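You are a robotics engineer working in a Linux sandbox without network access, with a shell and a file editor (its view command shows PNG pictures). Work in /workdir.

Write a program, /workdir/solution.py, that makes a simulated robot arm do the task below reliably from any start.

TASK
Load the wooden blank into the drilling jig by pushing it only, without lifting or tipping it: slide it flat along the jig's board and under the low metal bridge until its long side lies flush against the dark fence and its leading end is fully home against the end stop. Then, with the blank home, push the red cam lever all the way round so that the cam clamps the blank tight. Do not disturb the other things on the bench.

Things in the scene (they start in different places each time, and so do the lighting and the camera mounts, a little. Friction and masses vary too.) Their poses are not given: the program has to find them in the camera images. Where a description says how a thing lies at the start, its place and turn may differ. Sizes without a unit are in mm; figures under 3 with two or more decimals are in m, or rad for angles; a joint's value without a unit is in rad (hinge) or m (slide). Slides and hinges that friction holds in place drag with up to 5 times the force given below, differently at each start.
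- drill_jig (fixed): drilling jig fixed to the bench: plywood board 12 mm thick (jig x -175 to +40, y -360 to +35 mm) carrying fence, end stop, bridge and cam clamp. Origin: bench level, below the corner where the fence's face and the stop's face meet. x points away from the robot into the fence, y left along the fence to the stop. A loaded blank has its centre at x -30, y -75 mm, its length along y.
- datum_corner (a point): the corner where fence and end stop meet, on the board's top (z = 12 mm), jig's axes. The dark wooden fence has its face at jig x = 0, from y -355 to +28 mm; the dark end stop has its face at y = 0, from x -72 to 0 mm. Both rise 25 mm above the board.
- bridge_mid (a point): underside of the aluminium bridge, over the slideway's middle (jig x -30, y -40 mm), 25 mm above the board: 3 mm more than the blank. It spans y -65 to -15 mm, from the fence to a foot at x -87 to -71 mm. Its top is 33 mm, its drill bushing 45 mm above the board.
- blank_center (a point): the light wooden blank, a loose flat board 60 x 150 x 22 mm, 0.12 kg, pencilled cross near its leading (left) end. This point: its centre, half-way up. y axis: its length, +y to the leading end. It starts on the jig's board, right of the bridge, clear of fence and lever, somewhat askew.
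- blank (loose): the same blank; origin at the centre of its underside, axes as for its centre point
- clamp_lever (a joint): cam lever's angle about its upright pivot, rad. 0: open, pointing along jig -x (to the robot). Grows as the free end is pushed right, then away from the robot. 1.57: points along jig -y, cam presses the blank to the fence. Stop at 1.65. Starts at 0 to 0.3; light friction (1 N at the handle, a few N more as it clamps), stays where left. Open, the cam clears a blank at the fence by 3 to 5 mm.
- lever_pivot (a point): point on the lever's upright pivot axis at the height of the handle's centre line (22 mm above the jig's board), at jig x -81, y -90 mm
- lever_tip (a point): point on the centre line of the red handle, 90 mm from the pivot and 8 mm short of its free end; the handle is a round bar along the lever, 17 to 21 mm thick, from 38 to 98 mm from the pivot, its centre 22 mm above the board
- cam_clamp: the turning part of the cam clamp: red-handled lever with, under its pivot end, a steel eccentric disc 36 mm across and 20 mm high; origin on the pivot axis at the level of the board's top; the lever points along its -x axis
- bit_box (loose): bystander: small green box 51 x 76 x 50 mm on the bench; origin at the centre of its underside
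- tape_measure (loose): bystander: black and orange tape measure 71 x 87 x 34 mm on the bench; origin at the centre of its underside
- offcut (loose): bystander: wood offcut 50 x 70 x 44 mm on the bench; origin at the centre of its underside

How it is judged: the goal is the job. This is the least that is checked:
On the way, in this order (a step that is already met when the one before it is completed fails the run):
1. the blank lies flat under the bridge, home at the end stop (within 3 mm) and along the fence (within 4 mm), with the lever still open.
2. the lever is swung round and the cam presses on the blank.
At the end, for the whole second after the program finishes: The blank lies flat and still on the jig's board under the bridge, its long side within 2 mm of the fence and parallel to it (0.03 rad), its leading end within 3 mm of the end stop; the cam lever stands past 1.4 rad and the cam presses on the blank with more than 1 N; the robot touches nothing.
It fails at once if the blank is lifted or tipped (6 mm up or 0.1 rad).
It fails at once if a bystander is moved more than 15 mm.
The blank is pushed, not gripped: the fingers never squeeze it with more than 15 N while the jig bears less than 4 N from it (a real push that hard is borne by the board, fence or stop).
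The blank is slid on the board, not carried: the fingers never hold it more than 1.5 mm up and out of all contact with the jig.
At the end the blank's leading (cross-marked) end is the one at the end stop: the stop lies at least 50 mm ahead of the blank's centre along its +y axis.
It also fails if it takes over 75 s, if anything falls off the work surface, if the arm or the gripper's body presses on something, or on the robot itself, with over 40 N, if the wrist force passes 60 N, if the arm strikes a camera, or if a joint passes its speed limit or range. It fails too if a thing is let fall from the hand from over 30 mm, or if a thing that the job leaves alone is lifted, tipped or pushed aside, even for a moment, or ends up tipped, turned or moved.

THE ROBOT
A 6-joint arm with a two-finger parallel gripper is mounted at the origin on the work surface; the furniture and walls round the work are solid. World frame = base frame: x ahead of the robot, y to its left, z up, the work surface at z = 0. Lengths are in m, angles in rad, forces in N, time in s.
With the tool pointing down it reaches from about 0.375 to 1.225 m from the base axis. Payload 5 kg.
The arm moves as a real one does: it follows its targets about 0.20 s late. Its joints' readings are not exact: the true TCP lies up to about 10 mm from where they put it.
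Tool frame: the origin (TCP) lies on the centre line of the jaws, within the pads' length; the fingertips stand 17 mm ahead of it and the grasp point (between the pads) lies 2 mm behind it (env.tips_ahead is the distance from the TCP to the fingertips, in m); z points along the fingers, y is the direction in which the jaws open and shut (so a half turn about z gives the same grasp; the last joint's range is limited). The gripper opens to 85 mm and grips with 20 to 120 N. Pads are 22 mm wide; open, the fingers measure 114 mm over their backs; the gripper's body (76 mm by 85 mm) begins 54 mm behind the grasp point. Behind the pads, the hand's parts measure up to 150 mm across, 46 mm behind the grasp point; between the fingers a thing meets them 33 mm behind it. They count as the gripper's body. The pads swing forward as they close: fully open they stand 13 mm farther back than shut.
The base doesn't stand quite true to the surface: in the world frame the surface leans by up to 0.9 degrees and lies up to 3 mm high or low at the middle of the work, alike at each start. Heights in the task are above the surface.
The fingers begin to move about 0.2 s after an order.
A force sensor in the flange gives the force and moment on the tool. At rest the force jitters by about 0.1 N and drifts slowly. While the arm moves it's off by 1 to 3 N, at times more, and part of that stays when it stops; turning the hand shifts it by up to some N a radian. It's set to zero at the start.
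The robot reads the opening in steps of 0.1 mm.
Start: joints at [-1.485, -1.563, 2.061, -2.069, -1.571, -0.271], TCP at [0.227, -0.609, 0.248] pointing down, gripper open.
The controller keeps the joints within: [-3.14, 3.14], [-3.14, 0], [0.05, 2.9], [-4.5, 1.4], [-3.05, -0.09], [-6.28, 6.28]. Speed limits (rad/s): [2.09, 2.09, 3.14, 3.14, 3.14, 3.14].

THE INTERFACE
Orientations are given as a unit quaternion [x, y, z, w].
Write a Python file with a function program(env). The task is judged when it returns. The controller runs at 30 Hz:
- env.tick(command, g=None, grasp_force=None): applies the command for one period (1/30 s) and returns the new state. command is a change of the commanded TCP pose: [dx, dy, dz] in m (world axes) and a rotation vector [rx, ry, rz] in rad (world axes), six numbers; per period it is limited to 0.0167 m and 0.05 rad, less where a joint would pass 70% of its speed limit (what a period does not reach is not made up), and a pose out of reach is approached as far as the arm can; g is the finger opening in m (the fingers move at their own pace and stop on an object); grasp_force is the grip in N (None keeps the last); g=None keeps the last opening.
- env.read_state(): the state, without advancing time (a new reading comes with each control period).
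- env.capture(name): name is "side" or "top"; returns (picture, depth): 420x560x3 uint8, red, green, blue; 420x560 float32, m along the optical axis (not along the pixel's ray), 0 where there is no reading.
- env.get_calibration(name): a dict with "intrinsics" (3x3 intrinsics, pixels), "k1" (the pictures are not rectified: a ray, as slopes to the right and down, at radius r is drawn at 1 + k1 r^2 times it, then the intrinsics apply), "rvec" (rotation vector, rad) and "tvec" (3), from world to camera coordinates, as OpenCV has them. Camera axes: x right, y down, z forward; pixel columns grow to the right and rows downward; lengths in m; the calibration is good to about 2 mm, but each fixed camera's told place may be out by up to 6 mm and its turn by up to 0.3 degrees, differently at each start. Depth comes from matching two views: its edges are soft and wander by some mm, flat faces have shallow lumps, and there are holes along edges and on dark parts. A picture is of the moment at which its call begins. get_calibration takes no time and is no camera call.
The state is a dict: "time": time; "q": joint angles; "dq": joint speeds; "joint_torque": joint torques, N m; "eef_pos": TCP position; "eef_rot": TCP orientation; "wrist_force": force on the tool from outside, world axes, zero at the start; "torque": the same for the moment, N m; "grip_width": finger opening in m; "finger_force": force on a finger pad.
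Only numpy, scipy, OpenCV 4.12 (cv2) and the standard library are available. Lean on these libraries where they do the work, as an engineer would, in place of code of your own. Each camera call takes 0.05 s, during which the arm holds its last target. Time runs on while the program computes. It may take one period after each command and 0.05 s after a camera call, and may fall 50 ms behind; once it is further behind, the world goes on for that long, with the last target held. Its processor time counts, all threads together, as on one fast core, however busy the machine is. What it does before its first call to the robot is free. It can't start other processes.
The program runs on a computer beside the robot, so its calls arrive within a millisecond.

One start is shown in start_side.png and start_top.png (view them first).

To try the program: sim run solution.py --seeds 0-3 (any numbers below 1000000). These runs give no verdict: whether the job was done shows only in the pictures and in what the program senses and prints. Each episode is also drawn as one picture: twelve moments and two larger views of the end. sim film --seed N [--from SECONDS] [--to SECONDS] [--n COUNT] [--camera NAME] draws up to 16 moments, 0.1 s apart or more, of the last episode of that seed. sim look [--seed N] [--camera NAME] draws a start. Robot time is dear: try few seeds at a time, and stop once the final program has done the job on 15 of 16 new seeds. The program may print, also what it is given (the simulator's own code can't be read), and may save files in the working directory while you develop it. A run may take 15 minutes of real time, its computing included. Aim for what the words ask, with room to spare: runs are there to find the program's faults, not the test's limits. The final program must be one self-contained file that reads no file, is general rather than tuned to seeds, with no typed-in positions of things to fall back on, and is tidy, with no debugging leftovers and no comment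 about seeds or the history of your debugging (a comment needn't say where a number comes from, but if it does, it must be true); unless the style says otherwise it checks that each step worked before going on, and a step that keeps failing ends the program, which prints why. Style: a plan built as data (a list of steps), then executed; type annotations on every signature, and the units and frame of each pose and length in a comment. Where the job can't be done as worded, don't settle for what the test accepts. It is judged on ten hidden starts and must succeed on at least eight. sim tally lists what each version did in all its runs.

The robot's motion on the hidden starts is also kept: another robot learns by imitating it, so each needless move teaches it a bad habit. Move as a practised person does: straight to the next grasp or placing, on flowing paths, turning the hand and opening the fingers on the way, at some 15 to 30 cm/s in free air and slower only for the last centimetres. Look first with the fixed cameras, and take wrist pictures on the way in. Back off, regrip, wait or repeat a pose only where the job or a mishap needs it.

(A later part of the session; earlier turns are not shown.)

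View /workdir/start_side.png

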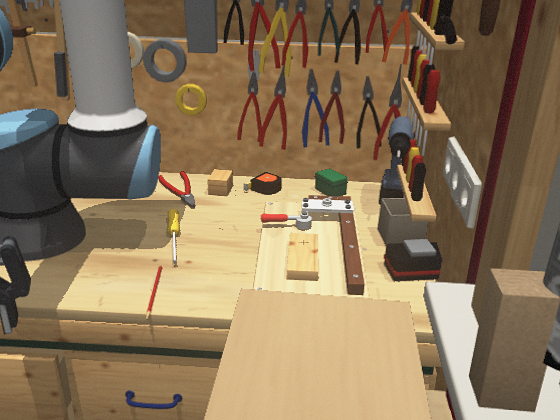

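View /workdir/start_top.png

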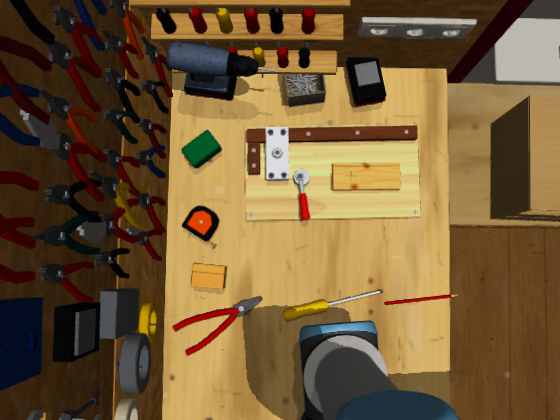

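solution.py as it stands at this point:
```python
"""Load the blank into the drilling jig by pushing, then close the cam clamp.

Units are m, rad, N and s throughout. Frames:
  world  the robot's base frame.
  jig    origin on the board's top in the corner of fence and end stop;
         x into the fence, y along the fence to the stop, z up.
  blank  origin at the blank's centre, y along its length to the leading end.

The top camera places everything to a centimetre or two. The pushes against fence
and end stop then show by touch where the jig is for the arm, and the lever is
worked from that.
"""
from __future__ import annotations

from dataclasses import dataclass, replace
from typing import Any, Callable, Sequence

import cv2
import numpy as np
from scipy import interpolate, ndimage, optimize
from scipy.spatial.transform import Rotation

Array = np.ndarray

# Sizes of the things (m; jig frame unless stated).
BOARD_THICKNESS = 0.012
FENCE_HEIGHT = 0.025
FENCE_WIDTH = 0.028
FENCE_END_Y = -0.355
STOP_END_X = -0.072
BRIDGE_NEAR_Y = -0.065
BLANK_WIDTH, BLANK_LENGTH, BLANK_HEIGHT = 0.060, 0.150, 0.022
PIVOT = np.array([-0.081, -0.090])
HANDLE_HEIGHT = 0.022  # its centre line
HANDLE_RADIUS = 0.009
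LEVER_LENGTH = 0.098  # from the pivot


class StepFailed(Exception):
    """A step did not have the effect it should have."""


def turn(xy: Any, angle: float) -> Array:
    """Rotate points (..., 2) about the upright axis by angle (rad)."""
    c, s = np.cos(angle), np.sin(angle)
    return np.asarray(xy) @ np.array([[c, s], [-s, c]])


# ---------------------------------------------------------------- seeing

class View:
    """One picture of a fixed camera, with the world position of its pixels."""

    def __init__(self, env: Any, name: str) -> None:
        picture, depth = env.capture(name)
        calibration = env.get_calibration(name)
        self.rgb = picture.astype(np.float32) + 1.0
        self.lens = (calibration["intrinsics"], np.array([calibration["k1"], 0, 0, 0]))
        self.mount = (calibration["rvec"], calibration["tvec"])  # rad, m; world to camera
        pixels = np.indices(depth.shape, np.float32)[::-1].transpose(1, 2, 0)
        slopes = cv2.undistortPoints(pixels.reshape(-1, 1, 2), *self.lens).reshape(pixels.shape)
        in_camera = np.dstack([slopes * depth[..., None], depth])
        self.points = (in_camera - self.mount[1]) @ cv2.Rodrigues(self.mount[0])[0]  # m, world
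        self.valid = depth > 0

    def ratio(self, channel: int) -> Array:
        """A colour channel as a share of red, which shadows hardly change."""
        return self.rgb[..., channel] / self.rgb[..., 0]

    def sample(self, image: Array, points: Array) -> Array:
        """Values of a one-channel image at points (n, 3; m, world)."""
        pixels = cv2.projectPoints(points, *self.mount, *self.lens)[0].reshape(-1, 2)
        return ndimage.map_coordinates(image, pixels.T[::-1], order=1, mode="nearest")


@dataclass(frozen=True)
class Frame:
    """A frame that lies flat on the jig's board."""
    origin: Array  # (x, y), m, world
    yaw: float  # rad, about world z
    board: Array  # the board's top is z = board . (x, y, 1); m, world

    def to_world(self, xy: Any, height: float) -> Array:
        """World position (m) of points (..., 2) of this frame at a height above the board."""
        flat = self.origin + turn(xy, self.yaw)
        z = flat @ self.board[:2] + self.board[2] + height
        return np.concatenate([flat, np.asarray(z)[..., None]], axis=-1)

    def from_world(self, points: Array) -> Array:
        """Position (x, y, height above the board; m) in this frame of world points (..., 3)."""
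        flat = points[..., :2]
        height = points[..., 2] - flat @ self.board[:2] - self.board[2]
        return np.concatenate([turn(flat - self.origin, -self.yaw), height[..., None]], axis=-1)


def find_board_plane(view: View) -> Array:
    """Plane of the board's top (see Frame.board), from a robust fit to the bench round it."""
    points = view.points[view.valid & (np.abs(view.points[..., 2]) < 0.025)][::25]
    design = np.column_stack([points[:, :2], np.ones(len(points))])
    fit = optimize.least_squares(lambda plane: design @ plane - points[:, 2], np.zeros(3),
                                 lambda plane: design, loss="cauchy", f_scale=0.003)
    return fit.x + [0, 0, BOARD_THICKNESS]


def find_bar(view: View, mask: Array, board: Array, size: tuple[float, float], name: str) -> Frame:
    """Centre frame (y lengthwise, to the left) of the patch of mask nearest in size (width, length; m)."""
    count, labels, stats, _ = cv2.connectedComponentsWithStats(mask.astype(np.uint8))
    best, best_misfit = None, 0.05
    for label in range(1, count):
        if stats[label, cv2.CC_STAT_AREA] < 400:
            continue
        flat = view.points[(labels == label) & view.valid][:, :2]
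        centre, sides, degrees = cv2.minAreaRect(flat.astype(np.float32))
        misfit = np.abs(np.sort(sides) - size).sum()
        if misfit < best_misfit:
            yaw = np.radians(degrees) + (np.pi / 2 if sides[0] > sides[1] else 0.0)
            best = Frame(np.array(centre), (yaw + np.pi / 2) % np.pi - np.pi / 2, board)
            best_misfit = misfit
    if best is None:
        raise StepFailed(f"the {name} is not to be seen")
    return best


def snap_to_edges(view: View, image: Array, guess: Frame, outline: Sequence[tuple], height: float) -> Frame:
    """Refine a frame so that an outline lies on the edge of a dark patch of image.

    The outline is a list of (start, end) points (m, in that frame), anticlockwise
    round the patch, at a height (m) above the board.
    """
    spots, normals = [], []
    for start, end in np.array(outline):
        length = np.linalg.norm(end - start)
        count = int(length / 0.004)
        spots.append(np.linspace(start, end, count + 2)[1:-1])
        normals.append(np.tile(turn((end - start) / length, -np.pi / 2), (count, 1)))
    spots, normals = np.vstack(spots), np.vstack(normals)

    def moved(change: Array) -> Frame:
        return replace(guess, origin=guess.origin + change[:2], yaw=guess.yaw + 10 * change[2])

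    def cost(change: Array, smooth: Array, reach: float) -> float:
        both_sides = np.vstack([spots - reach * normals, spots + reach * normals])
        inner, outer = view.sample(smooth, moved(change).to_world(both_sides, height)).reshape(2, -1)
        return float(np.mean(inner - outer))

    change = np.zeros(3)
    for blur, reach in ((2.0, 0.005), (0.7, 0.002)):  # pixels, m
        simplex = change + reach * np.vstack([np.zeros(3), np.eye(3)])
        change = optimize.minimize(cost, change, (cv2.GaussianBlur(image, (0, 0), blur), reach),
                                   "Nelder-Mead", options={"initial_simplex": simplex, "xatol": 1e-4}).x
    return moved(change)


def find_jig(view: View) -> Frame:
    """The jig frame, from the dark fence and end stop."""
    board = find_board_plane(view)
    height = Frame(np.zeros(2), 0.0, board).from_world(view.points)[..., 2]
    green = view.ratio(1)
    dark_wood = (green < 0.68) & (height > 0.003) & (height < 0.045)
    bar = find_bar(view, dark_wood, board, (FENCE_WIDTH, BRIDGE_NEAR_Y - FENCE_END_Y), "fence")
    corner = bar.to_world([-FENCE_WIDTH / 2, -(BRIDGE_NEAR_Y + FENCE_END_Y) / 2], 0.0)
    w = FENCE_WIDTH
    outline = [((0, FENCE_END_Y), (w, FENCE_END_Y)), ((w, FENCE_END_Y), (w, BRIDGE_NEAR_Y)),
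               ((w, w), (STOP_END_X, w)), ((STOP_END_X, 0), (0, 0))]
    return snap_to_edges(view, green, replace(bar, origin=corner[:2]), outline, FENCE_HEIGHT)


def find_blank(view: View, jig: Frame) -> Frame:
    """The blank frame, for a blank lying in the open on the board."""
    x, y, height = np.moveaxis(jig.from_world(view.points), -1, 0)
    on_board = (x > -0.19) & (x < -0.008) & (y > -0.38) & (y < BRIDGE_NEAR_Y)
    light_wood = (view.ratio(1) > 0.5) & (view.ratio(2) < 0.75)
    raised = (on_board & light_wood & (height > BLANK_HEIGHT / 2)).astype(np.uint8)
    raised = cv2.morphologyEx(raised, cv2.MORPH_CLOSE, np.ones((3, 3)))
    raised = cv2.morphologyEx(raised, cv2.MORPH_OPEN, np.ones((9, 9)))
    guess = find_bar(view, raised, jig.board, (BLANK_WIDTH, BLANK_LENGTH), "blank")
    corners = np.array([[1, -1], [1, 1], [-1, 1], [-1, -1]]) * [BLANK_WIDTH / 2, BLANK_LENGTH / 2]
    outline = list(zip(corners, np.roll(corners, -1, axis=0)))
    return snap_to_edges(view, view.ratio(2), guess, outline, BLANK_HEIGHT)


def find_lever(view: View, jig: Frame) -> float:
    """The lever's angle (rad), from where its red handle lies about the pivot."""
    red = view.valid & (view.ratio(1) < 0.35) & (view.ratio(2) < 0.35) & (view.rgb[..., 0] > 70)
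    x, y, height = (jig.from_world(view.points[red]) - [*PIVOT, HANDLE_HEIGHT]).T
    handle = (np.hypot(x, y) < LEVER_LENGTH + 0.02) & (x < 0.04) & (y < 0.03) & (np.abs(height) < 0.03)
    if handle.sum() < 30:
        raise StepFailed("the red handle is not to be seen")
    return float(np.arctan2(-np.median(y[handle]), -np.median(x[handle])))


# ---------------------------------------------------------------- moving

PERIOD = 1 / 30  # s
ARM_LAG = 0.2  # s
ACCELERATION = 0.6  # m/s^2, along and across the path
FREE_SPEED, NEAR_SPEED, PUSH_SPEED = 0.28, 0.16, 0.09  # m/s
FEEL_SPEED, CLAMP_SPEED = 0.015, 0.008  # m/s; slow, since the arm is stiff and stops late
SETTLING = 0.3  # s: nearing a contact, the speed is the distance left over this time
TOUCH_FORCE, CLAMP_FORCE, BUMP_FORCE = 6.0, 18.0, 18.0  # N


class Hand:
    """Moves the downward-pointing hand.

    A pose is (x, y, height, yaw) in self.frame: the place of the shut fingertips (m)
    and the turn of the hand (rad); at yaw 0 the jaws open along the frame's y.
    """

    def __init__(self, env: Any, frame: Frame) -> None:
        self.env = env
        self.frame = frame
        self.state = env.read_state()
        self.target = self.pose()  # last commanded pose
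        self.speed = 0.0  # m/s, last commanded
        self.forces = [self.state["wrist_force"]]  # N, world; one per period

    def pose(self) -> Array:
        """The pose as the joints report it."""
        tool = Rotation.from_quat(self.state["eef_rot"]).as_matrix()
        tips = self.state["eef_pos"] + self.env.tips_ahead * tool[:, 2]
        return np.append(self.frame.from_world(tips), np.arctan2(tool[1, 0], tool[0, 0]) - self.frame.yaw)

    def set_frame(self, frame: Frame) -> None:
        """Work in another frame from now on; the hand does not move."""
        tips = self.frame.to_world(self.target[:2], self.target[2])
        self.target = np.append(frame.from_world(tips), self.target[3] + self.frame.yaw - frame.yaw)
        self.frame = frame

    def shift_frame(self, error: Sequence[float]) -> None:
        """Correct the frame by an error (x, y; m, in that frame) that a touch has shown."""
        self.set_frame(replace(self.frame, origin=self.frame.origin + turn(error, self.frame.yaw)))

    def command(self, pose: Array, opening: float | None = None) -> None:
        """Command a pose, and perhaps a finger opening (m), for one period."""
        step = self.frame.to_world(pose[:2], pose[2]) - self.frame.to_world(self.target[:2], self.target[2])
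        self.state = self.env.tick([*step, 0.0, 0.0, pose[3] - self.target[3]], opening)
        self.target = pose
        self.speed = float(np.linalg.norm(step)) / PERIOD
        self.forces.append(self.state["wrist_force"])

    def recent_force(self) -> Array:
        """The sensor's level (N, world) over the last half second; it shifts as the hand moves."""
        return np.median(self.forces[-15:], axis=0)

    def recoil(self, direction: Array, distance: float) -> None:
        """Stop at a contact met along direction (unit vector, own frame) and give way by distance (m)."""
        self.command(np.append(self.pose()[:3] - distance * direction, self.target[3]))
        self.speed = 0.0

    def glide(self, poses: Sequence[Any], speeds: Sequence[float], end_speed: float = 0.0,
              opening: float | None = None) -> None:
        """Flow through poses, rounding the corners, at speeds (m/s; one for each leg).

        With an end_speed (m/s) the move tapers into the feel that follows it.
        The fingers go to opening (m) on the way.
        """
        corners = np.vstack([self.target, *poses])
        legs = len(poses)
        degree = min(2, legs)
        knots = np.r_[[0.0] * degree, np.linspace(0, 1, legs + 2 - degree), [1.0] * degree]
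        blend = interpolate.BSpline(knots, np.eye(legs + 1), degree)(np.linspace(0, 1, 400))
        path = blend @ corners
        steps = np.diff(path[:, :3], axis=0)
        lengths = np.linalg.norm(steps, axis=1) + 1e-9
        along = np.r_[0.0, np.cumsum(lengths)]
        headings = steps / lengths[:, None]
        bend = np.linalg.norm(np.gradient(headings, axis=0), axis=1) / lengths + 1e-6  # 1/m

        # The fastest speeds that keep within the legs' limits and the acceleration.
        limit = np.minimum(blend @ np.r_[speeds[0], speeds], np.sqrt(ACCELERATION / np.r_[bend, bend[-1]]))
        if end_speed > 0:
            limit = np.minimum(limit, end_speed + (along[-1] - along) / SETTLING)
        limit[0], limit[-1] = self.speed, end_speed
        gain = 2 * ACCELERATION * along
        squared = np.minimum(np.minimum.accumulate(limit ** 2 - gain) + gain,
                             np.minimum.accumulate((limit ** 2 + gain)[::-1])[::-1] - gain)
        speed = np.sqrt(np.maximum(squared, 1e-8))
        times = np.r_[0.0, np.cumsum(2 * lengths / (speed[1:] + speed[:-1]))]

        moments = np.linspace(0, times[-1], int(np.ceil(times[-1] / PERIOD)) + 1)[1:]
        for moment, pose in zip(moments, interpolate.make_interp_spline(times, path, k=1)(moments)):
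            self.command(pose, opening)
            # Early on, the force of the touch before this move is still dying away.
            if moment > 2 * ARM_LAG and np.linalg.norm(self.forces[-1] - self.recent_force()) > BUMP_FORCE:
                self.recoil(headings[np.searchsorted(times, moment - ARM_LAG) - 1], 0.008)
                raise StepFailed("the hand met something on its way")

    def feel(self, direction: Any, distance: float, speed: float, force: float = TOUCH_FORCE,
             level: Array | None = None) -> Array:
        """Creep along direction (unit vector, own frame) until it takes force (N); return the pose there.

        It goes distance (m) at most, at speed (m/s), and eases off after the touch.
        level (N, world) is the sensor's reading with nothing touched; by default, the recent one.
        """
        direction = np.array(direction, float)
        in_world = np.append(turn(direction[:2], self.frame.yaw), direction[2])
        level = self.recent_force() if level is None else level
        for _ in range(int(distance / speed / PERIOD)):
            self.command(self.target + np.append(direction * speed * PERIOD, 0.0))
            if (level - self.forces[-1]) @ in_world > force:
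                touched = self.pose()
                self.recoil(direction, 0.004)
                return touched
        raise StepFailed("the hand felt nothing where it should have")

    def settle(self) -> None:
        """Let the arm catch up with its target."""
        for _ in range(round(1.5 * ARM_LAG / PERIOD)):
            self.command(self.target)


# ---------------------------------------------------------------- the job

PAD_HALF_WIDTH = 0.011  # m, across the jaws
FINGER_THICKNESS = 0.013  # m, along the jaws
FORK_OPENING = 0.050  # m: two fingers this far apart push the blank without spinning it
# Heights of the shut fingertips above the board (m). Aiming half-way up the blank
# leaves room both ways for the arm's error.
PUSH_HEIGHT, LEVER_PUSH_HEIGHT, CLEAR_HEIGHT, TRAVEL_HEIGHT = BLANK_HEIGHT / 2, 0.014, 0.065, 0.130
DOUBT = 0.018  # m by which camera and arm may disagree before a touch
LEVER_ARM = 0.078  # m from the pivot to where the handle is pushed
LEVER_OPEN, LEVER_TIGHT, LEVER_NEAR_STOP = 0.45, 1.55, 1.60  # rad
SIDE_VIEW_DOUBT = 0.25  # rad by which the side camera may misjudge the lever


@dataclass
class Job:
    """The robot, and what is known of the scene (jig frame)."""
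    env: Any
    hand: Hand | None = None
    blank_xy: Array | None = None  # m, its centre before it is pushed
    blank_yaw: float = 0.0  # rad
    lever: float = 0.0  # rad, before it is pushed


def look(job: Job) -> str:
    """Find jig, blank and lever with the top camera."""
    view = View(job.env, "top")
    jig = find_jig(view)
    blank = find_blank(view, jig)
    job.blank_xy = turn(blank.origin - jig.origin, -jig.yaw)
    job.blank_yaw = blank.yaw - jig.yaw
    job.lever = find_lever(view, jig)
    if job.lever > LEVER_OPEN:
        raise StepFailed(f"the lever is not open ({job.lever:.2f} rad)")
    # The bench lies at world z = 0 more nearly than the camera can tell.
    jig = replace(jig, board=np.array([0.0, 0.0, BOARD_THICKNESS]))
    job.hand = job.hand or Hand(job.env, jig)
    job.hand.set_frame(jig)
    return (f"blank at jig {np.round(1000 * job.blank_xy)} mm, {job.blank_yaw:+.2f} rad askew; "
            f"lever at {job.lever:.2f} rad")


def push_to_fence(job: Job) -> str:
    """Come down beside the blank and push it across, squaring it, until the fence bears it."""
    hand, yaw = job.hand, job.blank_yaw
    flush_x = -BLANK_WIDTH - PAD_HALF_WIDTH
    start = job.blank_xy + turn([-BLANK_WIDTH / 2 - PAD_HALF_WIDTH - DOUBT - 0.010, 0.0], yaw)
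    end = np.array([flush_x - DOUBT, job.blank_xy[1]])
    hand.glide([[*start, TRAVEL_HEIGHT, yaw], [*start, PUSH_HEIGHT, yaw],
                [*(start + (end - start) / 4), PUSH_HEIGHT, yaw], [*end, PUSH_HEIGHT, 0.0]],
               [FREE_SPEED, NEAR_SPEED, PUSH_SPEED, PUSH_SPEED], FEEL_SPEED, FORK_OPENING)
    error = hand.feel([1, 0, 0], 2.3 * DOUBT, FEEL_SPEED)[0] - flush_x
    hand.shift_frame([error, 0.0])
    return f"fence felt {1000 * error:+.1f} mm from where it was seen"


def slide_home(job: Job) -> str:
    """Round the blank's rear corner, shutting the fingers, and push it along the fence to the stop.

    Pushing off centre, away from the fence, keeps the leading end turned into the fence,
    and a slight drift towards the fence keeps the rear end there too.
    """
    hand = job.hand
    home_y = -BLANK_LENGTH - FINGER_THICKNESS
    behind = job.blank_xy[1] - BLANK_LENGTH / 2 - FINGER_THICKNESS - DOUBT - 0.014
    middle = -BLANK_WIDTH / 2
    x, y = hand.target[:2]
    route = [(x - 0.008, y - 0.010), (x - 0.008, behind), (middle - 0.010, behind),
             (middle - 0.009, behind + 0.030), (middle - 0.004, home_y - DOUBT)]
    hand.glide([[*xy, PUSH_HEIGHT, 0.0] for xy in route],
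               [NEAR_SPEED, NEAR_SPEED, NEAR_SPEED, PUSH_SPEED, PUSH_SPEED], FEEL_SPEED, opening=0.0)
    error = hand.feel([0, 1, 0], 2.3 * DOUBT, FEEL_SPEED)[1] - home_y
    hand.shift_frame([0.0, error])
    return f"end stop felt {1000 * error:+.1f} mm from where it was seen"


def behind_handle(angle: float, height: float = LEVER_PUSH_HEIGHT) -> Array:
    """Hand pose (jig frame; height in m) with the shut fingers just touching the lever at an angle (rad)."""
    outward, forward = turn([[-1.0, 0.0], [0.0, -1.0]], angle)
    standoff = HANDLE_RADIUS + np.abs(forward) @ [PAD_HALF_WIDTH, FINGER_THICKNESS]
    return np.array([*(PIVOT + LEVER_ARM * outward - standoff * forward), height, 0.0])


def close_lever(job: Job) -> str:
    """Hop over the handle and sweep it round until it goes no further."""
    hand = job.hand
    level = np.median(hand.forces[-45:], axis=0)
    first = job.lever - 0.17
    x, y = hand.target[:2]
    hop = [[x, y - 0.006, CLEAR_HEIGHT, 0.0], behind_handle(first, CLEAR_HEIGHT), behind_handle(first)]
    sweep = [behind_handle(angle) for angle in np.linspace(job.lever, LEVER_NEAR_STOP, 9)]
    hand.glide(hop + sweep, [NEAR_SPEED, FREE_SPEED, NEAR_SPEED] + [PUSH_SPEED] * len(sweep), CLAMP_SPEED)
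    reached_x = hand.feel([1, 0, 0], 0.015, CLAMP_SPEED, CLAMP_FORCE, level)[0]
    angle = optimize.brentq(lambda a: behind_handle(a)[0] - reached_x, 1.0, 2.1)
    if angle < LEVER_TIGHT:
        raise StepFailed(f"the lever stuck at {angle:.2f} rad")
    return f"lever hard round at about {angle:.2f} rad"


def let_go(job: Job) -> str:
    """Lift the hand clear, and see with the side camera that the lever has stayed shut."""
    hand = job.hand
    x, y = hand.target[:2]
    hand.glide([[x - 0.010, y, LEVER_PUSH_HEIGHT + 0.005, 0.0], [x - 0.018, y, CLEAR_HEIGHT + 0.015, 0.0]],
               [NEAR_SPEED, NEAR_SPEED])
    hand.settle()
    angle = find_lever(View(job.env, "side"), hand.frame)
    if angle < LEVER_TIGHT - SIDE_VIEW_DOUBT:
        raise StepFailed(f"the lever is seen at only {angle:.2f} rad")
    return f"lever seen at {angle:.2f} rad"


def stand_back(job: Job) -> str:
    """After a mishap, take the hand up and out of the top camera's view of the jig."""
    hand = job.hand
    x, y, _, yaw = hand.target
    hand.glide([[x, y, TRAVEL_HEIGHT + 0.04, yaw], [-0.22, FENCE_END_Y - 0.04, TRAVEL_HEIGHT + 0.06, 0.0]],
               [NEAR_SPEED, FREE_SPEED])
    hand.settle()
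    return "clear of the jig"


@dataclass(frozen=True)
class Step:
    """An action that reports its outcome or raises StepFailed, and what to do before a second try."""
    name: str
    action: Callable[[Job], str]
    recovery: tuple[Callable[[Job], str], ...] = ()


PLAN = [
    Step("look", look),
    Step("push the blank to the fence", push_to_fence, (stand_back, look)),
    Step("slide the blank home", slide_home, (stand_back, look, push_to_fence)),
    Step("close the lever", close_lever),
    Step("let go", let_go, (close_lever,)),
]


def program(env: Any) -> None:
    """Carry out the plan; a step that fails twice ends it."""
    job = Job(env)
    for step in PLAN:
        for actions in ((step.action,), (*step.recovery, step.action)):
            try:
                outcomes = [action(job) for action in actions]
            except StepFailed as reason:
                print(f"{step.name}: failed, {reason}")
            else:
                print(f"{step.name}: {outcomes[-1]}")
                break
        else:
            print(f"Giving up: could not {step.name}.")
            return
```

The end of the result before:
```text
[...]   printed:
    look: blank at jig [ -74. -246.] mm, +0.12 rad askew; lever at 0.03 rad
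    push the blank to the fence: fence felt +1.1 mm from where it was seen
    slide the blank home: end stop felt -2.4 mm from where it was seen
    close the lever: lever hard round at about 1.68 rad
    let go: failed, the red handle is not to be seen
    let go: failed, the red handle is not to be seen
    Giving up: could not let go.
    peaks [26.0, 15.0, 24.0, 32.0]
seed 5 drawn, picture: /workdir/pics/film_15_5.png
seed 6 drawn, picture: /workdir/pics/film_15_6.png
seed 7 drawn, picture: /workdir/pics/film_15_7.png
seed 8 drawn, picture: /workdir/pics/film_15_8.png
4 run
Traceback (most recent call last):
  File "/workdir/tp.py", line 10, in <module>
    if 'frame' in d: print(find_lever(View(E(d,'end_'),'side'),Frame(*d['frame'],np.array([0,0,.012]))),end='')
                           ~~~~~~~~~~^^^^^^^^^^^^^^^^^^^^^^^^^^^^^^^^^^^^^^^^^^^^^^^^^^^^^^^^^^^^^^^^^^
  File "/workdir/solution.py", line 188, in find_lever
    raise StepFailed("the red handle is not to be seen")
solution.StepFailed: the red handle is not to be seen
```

```bash
cd /workdir; cat > dbg.py <<'E'
from solution import *
import pickle,glob
class E:
    def __init__(s,d,k=''):s.d=d;s.k=k
    def capture(s,n):return s.d[s.k+n]
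    def get_calibration(s,n):return s.d[n+'_cal']
ims=[];tops=[]
for f in sorted(glob.glob('data/g*.pkl'))[6:]:
    d=pickle.load(open(f,'rb'));d.setdefault('side',d['end_side'])
    v=View(E(d),'side');j=Frame(*d['frame'],np.array([0,0,.012]))
    u=cv2.projectPoints(j.to_world([[-.076,-.16]],.022),*v.mount,*v.lens)[0].ravel().astype(int)
    sl=np.s_[u[1]-25:u[1]+25,u[0]-25:u[0]+25]
    red=(v.ratio(1) < 0.35) & (v.ratio(2) < 0.35) & (v.rgb[..., 0] > 70)
    P=j.from_world(v.points[sl][red[sl]&v.valid[sl]])
    print(red[sl].sum(),len(P),np.percentile(P,[10,50,90],axis=0).round(3).tolist() if len(P) else '')
    im=d['side'][0][sl][...,::-1];dep=d['side'][1][sl]
    ims.append(cv2.resize(np.vstack([im,np.dstack([red[sl]*255]*3).astype(np.uint8),cv2.applyColorMap(((dep-1.1)*800).clip(0,255).astype(np.uint8),2)]),None,fx=4,fy=4,interpolation=0))
    if 'side_end' in d:
        v=View(E(d,'end_'),'top');j=find_jig(View(E(d),'top'))
        X,Y=np.meshgrid(np.arange(.04,-.12,-.0004),np.arange(.04,-.22,-.0004),indexing='ij')
        W=j.to_world(np.stack([X,Y],-1).reshape(-1,2),.022)
        im=np.dstack([v.sample(v.rgb[...,c],W).reshape(X.shape) for c in(2,1,0)]).clip(0,255).astype(np.uint8).copy()
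        px=lambda p:np.round((.04-np.array(p)[...,[1,0]])/.0004).astype(np.int32)
        cv2.polylines(im,[px([[0,0],[-.06,0],[-.06,-.15],[0,-.15]])],True,(255,0,0));tops.append(im);print('top lever',find_lever(v,j))
cv2.imwrite('pics/a.png',np.hstack(ims));cv2.imwrite('pics/b.png',np.vstack([np.hstack(tops[:2]),np.hstack(tops[2:4])]))
E
python dbg.py
```

View /workdir/pics/a.png

View /workdir/pics/b.png

```text
130 130 [[-0.08, -0.183, 0.014], [-0.075, -0.155, 0.017], [-0.068, -0.127, 0.019]]
114 113 [[-0.085, -0.169, 0.009], [-0.08, -0.146, 0.02], [-0.075, -0.118, 0.025]]
98 52 [[-0.081, -0.167, 0.002], [-0.077, -0.159, 0.012], [-0.072, -0.125, 0.016]]
11 11 [[-0.087, -0.148, 0.012], [-0.083, -0.135, 0.019], [-0.079, -0.117, 0.02]]
119 93 [[-0.088, -0.173, 0.015], [-0.083, -0.164, 0.024], [-0.076, -0.13, 0.027]]
top lever 1.6246867209145615
116 112 [[-0.079, -0.171, 0.013], [-0.074, -0.159, 0.027], [-0.069, -0.135, 0.032]]
top lever 1.6289010931995163
0 0 
top lever 1.6501529806863369
1 1 [[-0.072, -0.146, 0.016], [-0.072, -0.146, 0.016], [-0.072, -0.146, 0.016]]
top lever 1.642825506169416
```

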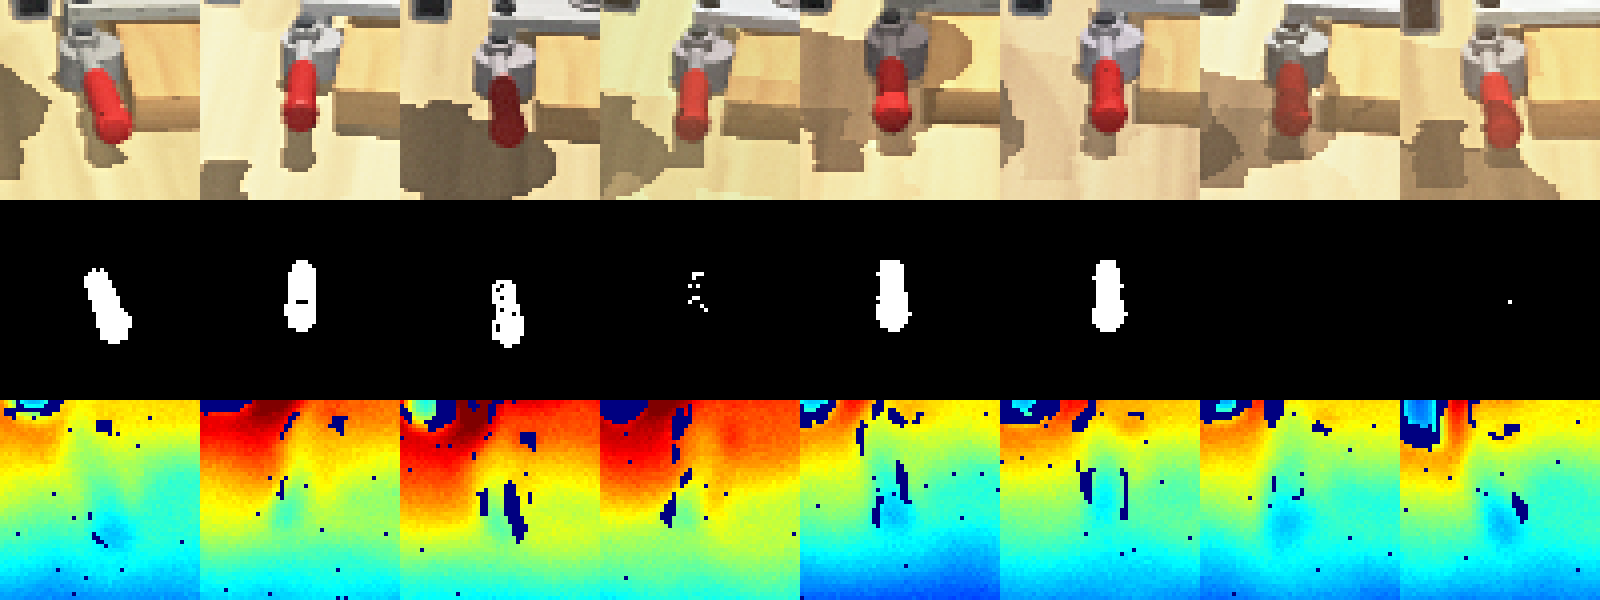

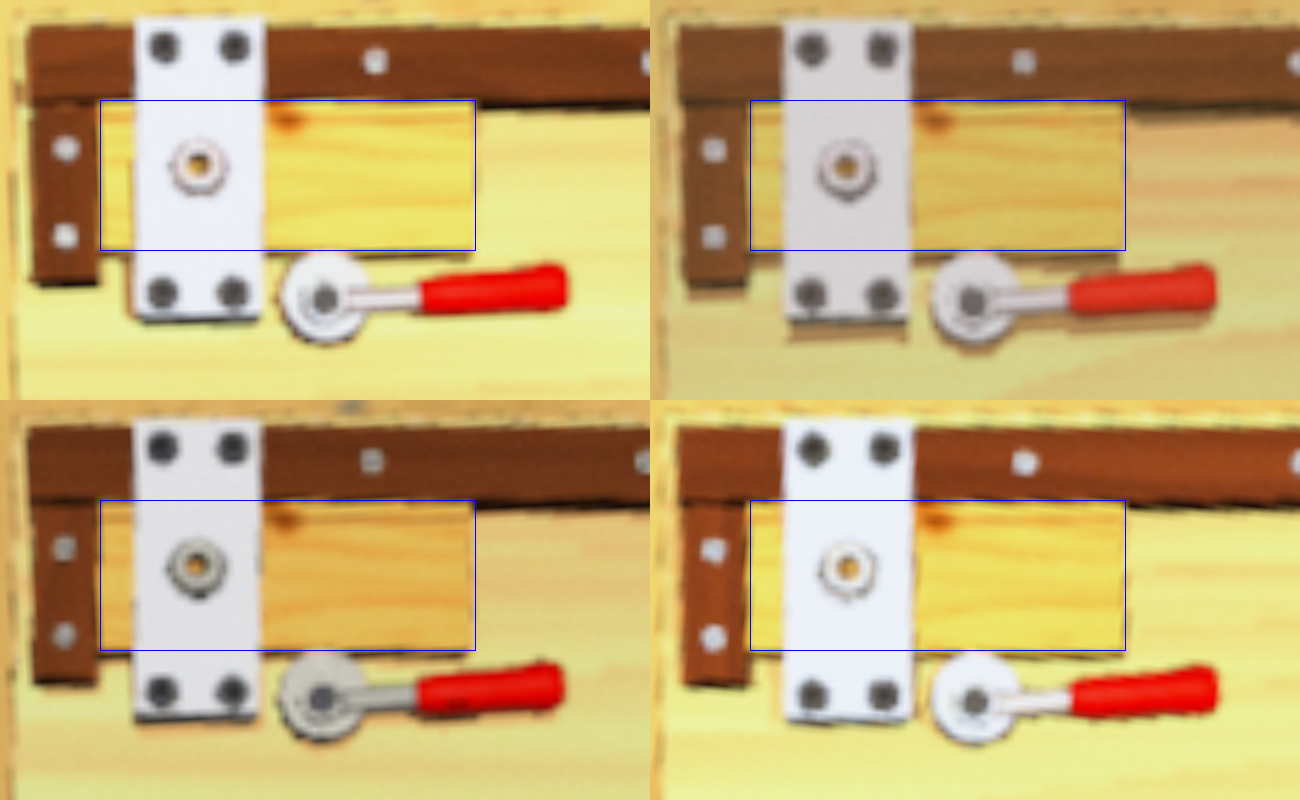

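```bash
cd /workdir; cat > col.py <<'E'
from solution import *
import pickle,glob
np.set_printoptions(suppress=True,linewidth=250,precision=2)
class E:
    def __init__(s,d,k=''):s.d=d;s.k=k
    def capture(s,n):return s.d[s.k+n]
    def get_calibration(s,n):return s.d[n+'_cal']
rng=np.random.default_rng(0)
print('hue(5,50,95) sat G/R val: fence | blank | board | handle')
for f in sorted(glob.glob('data/g*.pkl')):
    d=pickle.load(open(f,'rb'));v=View(E(d),'top');j=find_jig(v);b=find_blank(v,j);a=find_lever(v,j)
    hsv=cv2.cvtColor(v.rgb/256,cv2.COLOR_RGB2HSV);hsv[...,0]=(hsv[...,0]+180)%360-180
    R=lambda lo,hi:rng.uniform(lo,hi,(300,2))
    o=''
    for W in(j.to_world(R([.004,-.35],[.024,-.07]),.025),b.to_world(R([-.026,-.07],[.026,.07]),.022),j.to_world(R([-.165,-.06],[-.11,0]),0),j.to_world(PIVOT+turn(R([-.09,-.005],[-.045,.005]),a),.028)):
        o+=' | %s %.2f %.2f %.2f'%(np.percentile(v.sample(hsv[...,0],W),[5,50,95]).round(0),*[np.median(v.sample(x,W)) for x in(hsv[...,1],v.ratio(1),hsv[...,2])])
    print(o)
    if 'frame' in d:
        d.setdefault('side',d['end_side']);v=View(E(d),'side');j=Frame(*d['frame'],np.array([0,0,.012]))
        hsv=cv2.cvtColor(v.rgb/256,cv2.COLOR_RGB2HSV);hsv[...,0]=(hsv[...,0]+180)%360-180
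        u=cv2.projectPoints(j.to_world([[-.076,-.16]],.022),*v.mount,*v.lens)[0].ravel().astype(int);h=hsv[u[1]-15:u[1]+15,u[0]-10:u[0]+10].reshape(-1,3)
        k=(abs(h[:,0])<15)&(h[:,1]>.3);print('      side',k.sum(),np.percentile(h[k],[10,50,90],axis=0).T.ravel())
E
python col.py
```

```text
hue(5,50,95) sat G/R val: fence | blank | board | handle
 | [20. 22. 24.] 0.77 0.51 0.35 | [34. 38. 40.] 0.70 0.75 0.92 | [43. 49. 51.] 0.50 0.91 0.96 | [0. 2. 4.] 1.00 0.03 0.92
 | [15. 20. 21.] 0.73 0.52 0.49 | [36. 41. 43.] 0.61 0.80 0.95 | [40. 43. 46.] 0.46 0.87 0.95 | [1. 2. 3.] 0.96 0.08 0.92
 | [20. 21. 22.] 0.76 0.50 0.47 | [37. 43. 48.] 0.63 0.82 0.97 | [48. 53. 55.] 0.38 0.95 0.99 | [1. 3. 4.] 0.99 0.06 0.92
 | [21. 22. 23.] 0.74 0.53 0.42 | [36. 41. 44.] 0.63 0.80 0.95 | [44. 48. 50.] 0.42 0.91 0.98 | [1. 3. 4.] 0.99 0.06 0.94
 | [19. 21. 22.] 0.78 0.50 0.46 | [36. 52. 56.] 0.58 0.92 0.92 | [47. 53. 57.] 0.44 0.95 0.92 | [0. 3. 4.] 0.98 0.07 0.93
 | [17. 21. 22.] 0.76 0.50 0.51 | [42. 52. 57.] 0.56 0.93 0.92 | [58. 62. 63.] 0.34 1.01 0.92 | [0. 3. 4.] 0.97 0.07 0.93
 | [20. 22. 26.] 0.77 0.51 0.35 | [35. 39. 40.] 0.69 0.75 0.93 | [43. 49. 52.] 0.50 0.91 0.96 | [0. 2. 4.] 1.00 0.03 0.91
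      side 151 [0.81 1.98 4.29 0.66 0.75 0.77 0.6  0.8  0.93]
 | [20. 21. 22.] 0.76 0.51 0.47 | [37. 43. 49.] 0.63 0.82 0.97 | [48. 52. 55.] 0.38 0.95 0.99 | [1. 3. 4.] 0.99 0.06 0.93
      side 131 [-0.43  1.44  3.64  0.59  0.74  0.77  0.53  0.73  0.9 ]
 | [16. 20. 21.] 0.73 0.51 0.49 | [36. 40. 42.] 0.62 0.80 0.95 | [40. 43. 46.] 0.46 0.87 0.95 | [1. 3. 4.] 0.96 0.09 0.92
      side 131 [-1.56  1.71  5.12  0.6   0.7   0.76  0.39  0.41  0.44]
 | [19. 21. 22.] 0.76 0.50 0.50 | [42. 52. 56.] 0.56 0.92 0.92 | [58. 62. 63.] 0.33 1.01 0.92 | [0. 3. 4.] 0.97 0.08 0.93
      side 125 [ 5.15  6.67 12.09  0.59  0.69  0.72  0.5   0.7   0.85]
 | [20. 21. 22.] 0.78 0.50 0.46 | [42. 52. 56.] 0.58 0.92 0.92 | [47. 53. 57.] 0.43 0.95 0.92 | [0. 3. 4.] 0.98 0.07 0.93
      side 147 [0.   1.65 5.46 0.63 0.75 0.79 0.45 0.6  0.95]
 | [22. 25. 26.] 0.70 0.60 0.45 | [34. 46. 49.] 0.58 0.86 0.83 | [41. 54. 57.] 0.37 0.96 0.83 | [7. 7. 8.] 0.86 0.24 0.84
      side 146 [0.   1.33 4.78 0.59 0.76 0.79 0.52 0.72 0.88]
 | [19. 21. 22.] 0.78 0.49 0.41 | [34. 40. 43.] 0.65 0.78 0.86 | [45. 53. 59.] 0.40 0.96 0.85 | [0. 3. 4.] 0.97 0.07 0.87
      side 135 [ 7.72 10.   13.12  0.58  0.63  0.67  0.5   0.58  0.68]
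 | [19. 20. 21.] 0.80 0.46 0.57 | [42. 52. 56.] 0.60 0.92 0.93 | [51. 56. 63.] 0.42 0.97 0.93 | [0. 4. 5.] 0.97 0.10 0.94
      side 139 [ 6.07  9.06 11.12  0.61  0.65  0.7   0.61  0.68  0.9 ]
```

```bash
cd /workdir; python - <<'E'
s=open('solution.py').read()
def r(a,b):
    global s
    assert s.count(a)==1,a
    s=s.replace(a,b)
r('''        self.rgb = picture.astype(np.float32) + 1.0
''','''        self.rgb = (picture.astype(np.float32) + 1) / 256
        hue, self.saturation, self.brightness = cv2.split(cv2.cvtColor(self.rgb, cv2.COLOR_RGB2HSV))
        self.hue = (hue + 180) % 360 - 180  # degrees: red 0, yellow 60
''')
r('''    green = view.ratio(1)
    dark_wood = (green < 0.68) & (height > 0.003) & (height < 0.045)
''','''    bench_brightness = np.median(view.brightness[view.valid & (np.abs(height) < 0.02)])
    dark_wood = ((np.abs(view.hue) < 34) & (view.brightness < 0.85 * bench_brightness)
                 & (height > 0.003) & (height < 0.045))
''')
r("snap_to_edges(view, green,","snap_to_edges(view, view.ratio(1),")
r("(view.ratio(1) > 0.5) & (view.ratio(2) < 0.75)","(view.hue > 20) & (view.saturation > 0.25)")
r("view.valid & (view.ratio(1) < 0.35) & (view.ratio(2) < 0.35) & (view.rgb[..., 0] > 70)","view.valid & (np.abs(view.hue) < 17) & (view.saturation > 0.4)")
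r("handle.sum() < 30","handle.sum() < 15")
open('solution.py','w').write(s)
E
cat > aug.py <<'E'
from solution import *
import pickle,glob
np.set_printoptions(suppress=True,linewidth=250,precision=3)
rng=np.random.default_rng(0)
class E:
    def __init__(s,d,aug):s.d=d;s.aug=aug
    def capture(s,n):
        im,dep=s.d[n]
        if s.aug:
            x=im/255.*rng.uniform(.92,1.08,3)*rng.uniform(.7,1.15);g=x.mean(2,keepdims=True)
            x=(g+(x-g)*rng.uniform(.75,1.2)).clip(0,1)**rng.uniform(.8,1.25);im=(x*255).astype(np.uint8)
        return im,dep
    def get_calibration(s,n):return s.d[n+'_cal']
for f in sorted(glob.glob('data/g*.pkl')):
    d=pickle.load(open(f,'rb'));R=[];fails=[]
    if 'frame' in d:d.setdefault('side',d['end_side'])
    for k in range(16):
        try:
            v=View(E(d,k),'top');j=find_jig(v);b=find_blank(v,j)
            R.append([*j.origin*1e3,j.yaw,*b.origin*1e3,b.yaw,find_lever(v,j),find_lever(View(E(d,k),'side'),Frame(*d['frame'],np.array([0,0,.012]))) if 'frame' in d else 0])
        except StepFailed as e:fails.append(str(e))
    R=np.array(R);print(R[0,-2:],abs(R-R[0]).max(0),fails)
E
python aug.py
```

```text
[0.139 0.   ] [0.115 0.22  0.    0.525 0.085 0.001 0.006 0.   ] []
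[0.193 0.   ] [0.417 0.049 0.001 0.548 0.448 0.003 0.004 0.   ] []
[0.061 0.   ] [0.354 0.082 0.001 0.3   0.256 0.001 0.002 0.   ] ['the blank is not to be seen', 'the blank is not to be seen', 'the blank is not to be seen', 'the blank is not to be seen']
[0.134 0.   ] [0.463 0.201 0.    0.319 0.097 0.001 0.003 0.   ] []
[-0.012  0.   ] [0.33  0.095 0.001 0.122 2.282 0.001 0.004 0.   ] []
[0.222 0.   ] [0.099 0.068 0.001 0.262 0.242 0.001 0.004 0.   ] []
[0.138 1.662] [0.075 0.077 0.    0.036 0.06  0.002 0.006 0.007] []
[0.06  1.592] [0.198 0.145 0.001 0.386 0.293 0.001 0.003 0.001] ['the blank is not to be seen', 'the blank is not to be seen', 'the blank is not to be seen', 'the blank is not to be seen', 'the blank is not to be seen']
[0.193 1.621] [0.196 0.049 0.001 0.357 0.273 0.002 0.003 0.014] []
[0.225 1.546] [0.14  0.031 0.001 0.286 0.196 0.002 0.002 0.004] []
[-0.013  1.539] [0.131 0.07  0.    0.141 1.116 0.001 0.006 0.004] []
[0.179 1.671] [0.124 0.029 0.    0.167 0.07  0.001 0.002 0.002] []
[0.202 1.538] [0.133 0.082 0.    0.127 0.094 0.001 0.004 0.005] []
[0.027 1.621] [0.101 0.094 0.    0.589 1.104 0.002 0.004 0.003] []
```

```bash
cd /workdir; cat > aug2.py <<'E'
exec(open('aug.py').read().split('for f in')[0])
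import solution
o=solution.find_bar;ims=[]
def fb(view,mask,board,size,name):
    n,l,st,_=cv2.connectedComponentsWithStats(mask.astype(np.uint8))
    if name=='blank':
        im=(view.rgb[...,::-1]*255).astype(np.uint8).copy();cv2.drawContours(im,cv2.findContours(mask,0,1)[0],-1,(255,0,0));ims.append(cv2.resize(im[100:250,230:440],None,fx=2,fy=2))
    print(name,[(st[i,4],np.sort(cv2.minAreaRect(view.points[(l==i)&view.valid][:,:2].astype('f'))[1])) for i in range(1,n) if st[i,4]>400],end=' ' if name=='fence' else '\n')
    return o(view,mask,board,size,name)
solution.find_bar=fb
fs=sorted(glob.glob('data/g*.pkl'))
for f,k in [(f,0) for f in fs[:6]+fs[-3:]]+[(fs[2],1)]*7:
    d=pickle.load(open(f,'rb'))
    try:v=View(E(d,k),'top');j=find_jig(v);b=find_blank(v,j)
    except StepFailed as e:print(e)
cv2.imwrite('pics/a.png',np.vstack([np.hstack(ims[i:i+4]) for i in range(0,16,4)]))
E
python aug2.py
```

View /workdir/pics/a.png

```text
fence [(np.int32(540), array([0.02 , 0.227])), (np.int32(1726), array([0.037, 0.291])), (np.int32(581), array([0.043, 0.102])), (np.int32(401), array([0.011, 0.217]))] blank [(np.int32(1767), array([0.067, 0.154]))]
fence [(np.int32(963), array([0.085, 0.323])), (np.int32(539), array([0.073, 0.085])), (np.int32(619), array([0.041, 0.273])), (np.int32(1736), array([0.036, 0.293])), (np.int32(619), array([0.041, 0.105])), (np.int32(737), array([0.014, 0.425]))] blank [(np.int32(1897), array([0.068, 0.159]))]
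fence [(np.int32(690), array([0.041, 0.315])), (np.int32(560), array([0.041, 0.105])), (np.int32(1734), array([0.036, 0.295])), (np.int32(433), array([0.009, 0.227]))] blank [(np.int32(1694), array([0.066, 0.153]))]
fence [(np.int32(867), array([0.025, 0.315])), (np.int32(664), array([0.042, 0.104])), (np.int32(1842), array([0.036, 0.292])), (np.int32(472), array([0.011, 0.311]))] blank [(np.int32(1841), array([0.067, 0.158]))]
fence [(np.int32(488), array([0.085, 0.12 ])), (np.int32(428), array([0.072, 0.082])), (np.int32(460), array([0.037, 0.239])), (np.int32(593), array([0.042, 0.106])), (np.int32(1665), array([0.038, 0.295])), (np.int32(474), array([0.013, 0.307]))] blank [(np.int32(1554), array([0.065, 0.15 ]))]
fence [(np.int32(634), array([0.015, 0.245])), (np.int32(599), array([0.043, 0.104])), (np.int32(1769), array([0.036, 0.293]))] blank [(np.int32(1860), array([0.067, 0.153]))]
fence [(np.int32(1358), array([0.111, 0.324])), (np.int32(407), array([0.064, 0.095])), (np.int32(643), array([0.061, 0.107])), (np.int32(1881), array([0.04 , 0.297])), (np.int32(441), array([0.009, 0.256]))] blank [(np.int32(1798), array([0.07 , 0.159]))]
fence [(np.int32(774), array([0.07, 0.33])), (np.int32(617), array([0.042, 0.105])), (np.int32(1797), array([0.037, 0.294]))] blank [(np.int32(1608), array([0.062, 0.152]))]
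fence [(np.int32(631), array([0.037, 0.237])), (np.int32(587), array([0.024, 0.242])), (np.int32(1613), array([0.036, 0.291])), (np.int32(545), array([0.042, 0.103]))] blank [(np.int32(1759), array([0.069, 0.162]))]
fence [(np.int32(1282), array([0.104, 0.313])), (np.int32(697), array([0.068, 0.096])), (np.int32(657), array([0.025, 0.25 ])), (np.int32(706), array([0.043, 0.106])), (np.int32(2107), array([0.123, 0.338])), (np.int32(697), array([0.012, 0.352]))] blank [(np.int32(2469), array([0.094, 0.247]))]
the blank is not to be seen
fence [(np.int32(527), array([0.04 , 0.104])), (np.int32(1667), array([0.036, 0.29 ]))] blank [(np.int32(1694), array([0.066, 0.153]))]
fence [(np.int32(1025), array([0.093, 0.316])), (np.int32(807), array([0.068, 0.108])), (np.int32(657), array([0.025, 0.25 ])), (np.int32(708), array([0.041, 0.107])), (np.int32(2040), array([0.123, 0.338])), (np.int32(698), array([0.012, 0.352]))] blank [(np.int32(2459), array([0.094, 0.247]))]
the blank is not to be seen
fence [(np.int32(479), array([0.018, 0.226])), (np.int32(533), array([0.041, 0.105])), (np.int32(1677), array([0.036, 0.289]))] blank [(np.int32(1694), array([0.066, 0.153]))]
fence [(np.int32(693), array([0.04 , 0.315])), (np.int32(786), array([0.068, 0.108])), (np.int32(657), array([0.025, 0.25 ])), (np.int32(689), array([0.041, 0.107])), (np.int32(1922), array([0.121, 0.303])), (np.int32(687), array([0.012, 0.352]))] blank []
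the blank is not to be seen
fence [(np.int32(720), array([0.041, 0.315])), (np.int32(564), array([0.068, 0.086])), (np.int32(596), array([0.024, 0.245])), (np.int32(582), array([0.041, 0.105])), (np.int32(1772), array([0.039, 0.304])), (np.int32(671), array([0.011, 0.352]))] blank [(np.int32(1694), array([0.066, 0.153]))]
fence [(np.int32(527), array([0.041, 0.104])), (np.int32(1660), array([0.036, 0.289]))] blank [(np.int32(1694), array([0.066, 0.153]))]
```

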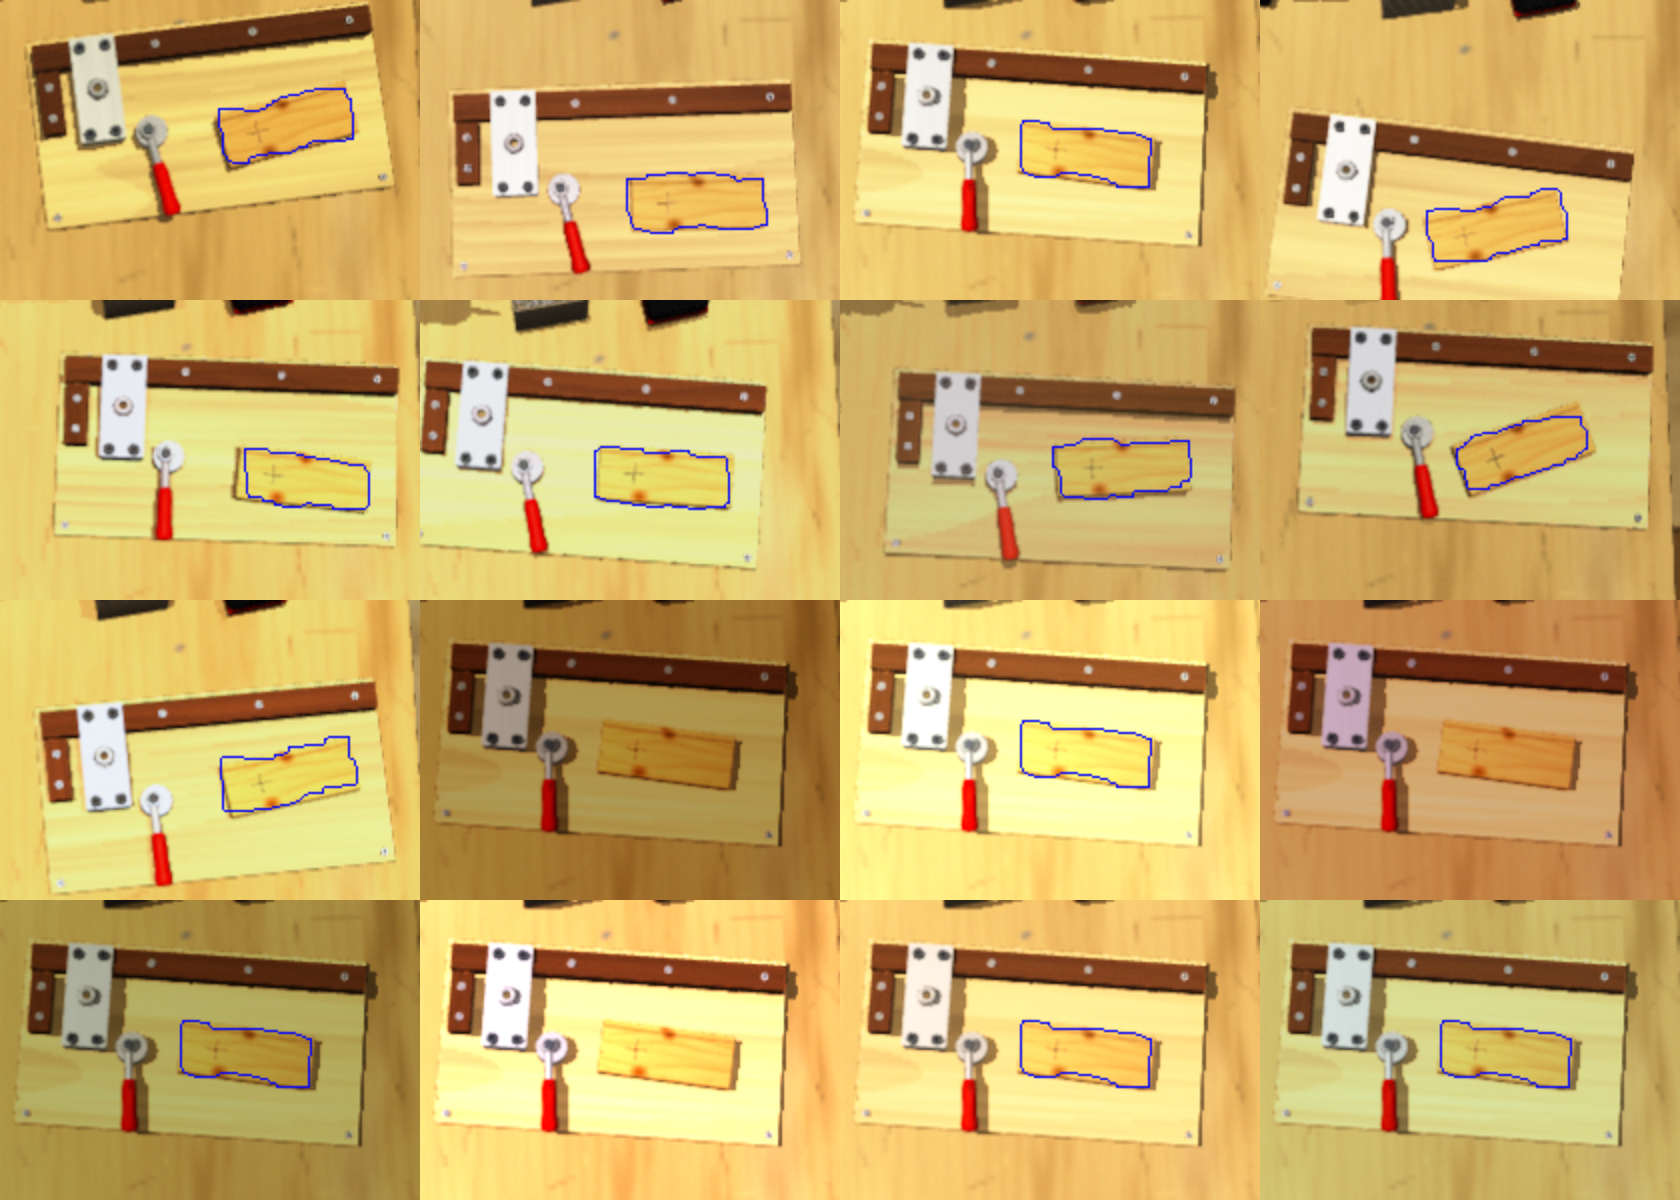

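```bash
cd /workdir; python - <<'E'
s=open('solution.py').read()
def r(a,b):
    global s
    assert s.count(a)==1,a
    s=s.replace(a,b)
r('''    count, labels, stats, _ = cv2.connectedComponentsWithStats(mask.astype(np.uint8))
''','''    # Fill the holes left by screws and knots, then drop the thin fringes along depth edges.
    solid = ndimage.binary_opening(ndimage.binary_closing(mask, np.ones((5, 5))), np.ones((7, 7)))
    count, labels, stats, _ = cv2.connectedComponentsWithStats(solid.astype(np.uint8))
''')
r("(height > 0.003) & (height < 0.045)","(height > 0.008) & (height < 0.045)")
r('''(on_board & light_wood & (height > BLANK_HEIGHT / 2)).astype(np.uint8)
    raised = cv2.morphologyEx(raised, cv2.MORPH_CLOSE, np.ones((3, 3)))
    raised = cv2.morphologyEx(raised, cv2.MORPH_OPEN, np.ones((9, 9)))
''','''on_board & light_wood & (height > BLANK_HEIGHT / 2)
''')
r("flat = view.points[(labels == label) & view.valid][:, :2]","flat = view.points[(labels == label) & mask][:, :2]")
r("    # Fill the holes","    mask = mask & view.valid\n    # Fill the holes")
r("best, best_misfit = None, 0.05","best, best_misfit = None, 0.05  # m")
open('solution.py','w').write(s)
a=open('aug.py').read().replace("range(16)","range(30)")
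a=a.replace("for f in sorted","""import solution
_m=cv2.minAreaRect;seen=set()
def mar(p):
    r=_m(p);seen.add(tuple(int(x) for x in np.round(np.sort(r[1])*100)));return r
cv2.minAreaRect=mar
for f in sorted""")+"print(sorted(seen))\n"
open('aug3.py','w').write(a)
E
python aug3.py
```

```text
[0.139 0.   ] [0.261 0.172 0.    0.663 0.078 0.002 0.005 0.   ] []
[0.193 0.   ] [0.301 0.068 0.    0.509 0.381 0.003 0.004 0.   ] []
[0.059 0.   ] [0.386 0.085 0.001 0.403 0.243 0.001 0.005 0.   ] []
[0.135 0.   ] [0.144 0.11  0.    0.282 0.06  0.002 0.006 0.   ] []
[-0.011  0.   ] [0.403 0.13  0.001 0.139 2.482 0.002 0.004 0.   ] []
[0.223 0.   ] [0.138 0.044 0.001 0.111 0.056 0.002 0.004 0.   ] []
[0.137 1.662] [0.252 0.181 0.    0.583 0.137 0.004 0.006 0.006] []
[0.06  1.592] [0.281 0.09  0.001 0.519 0.337 0.002 0.003 0.012] []
[0.192 1.621] [0.315 0.075 0.001 0.529 0.346 0.002 0.003 0.008] []
[0.225 1.546] [0.181 0.096 0.001 0.304 0.217 0.001 0.003 0.005] []
[-0.012  1.539] [0.14  0.052 0.    0.089 2.252 0.002 0.005 0.004] []
[0.18  1.671] [0.118 0.041 0.    0.195 0.063 0.001 0.003 0.002] []
[0.201 1.538] [0.149 0.084 0.    0.051 0.089 0.001 0.002 0.014] []
[0.026 1.621] [0.231 0.12  0.    0.656 1.064 0.002 0.002 0.017] []
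[(3, 7), (3, 8), (3, 9), (3, 28), (3, 29), (3, 30), (4, 6), (4, 7), (4, 8), (4, 9), (4, 10), (4, 11), (4, 28), (4, 29), (4, 30), (5, 6), (5, 7), (5, 8), (5, 9), (5, 10), (5, 11), (5, 12), (5, 13), (6, 6), (6, 7), (6, 8), (6, 9), (6, 10), (6, 11), (6, 12), (6, 15), (7, 7), (7, 8), (7, 9), (7, 10), (7, 11), (7, 12), (7, 15), (7, 16), (8, 8), (8, 9), (8, 10), (8, 11), (9, 10), (9, 11), (10, 10), (10, 11), (11, 16)]
```

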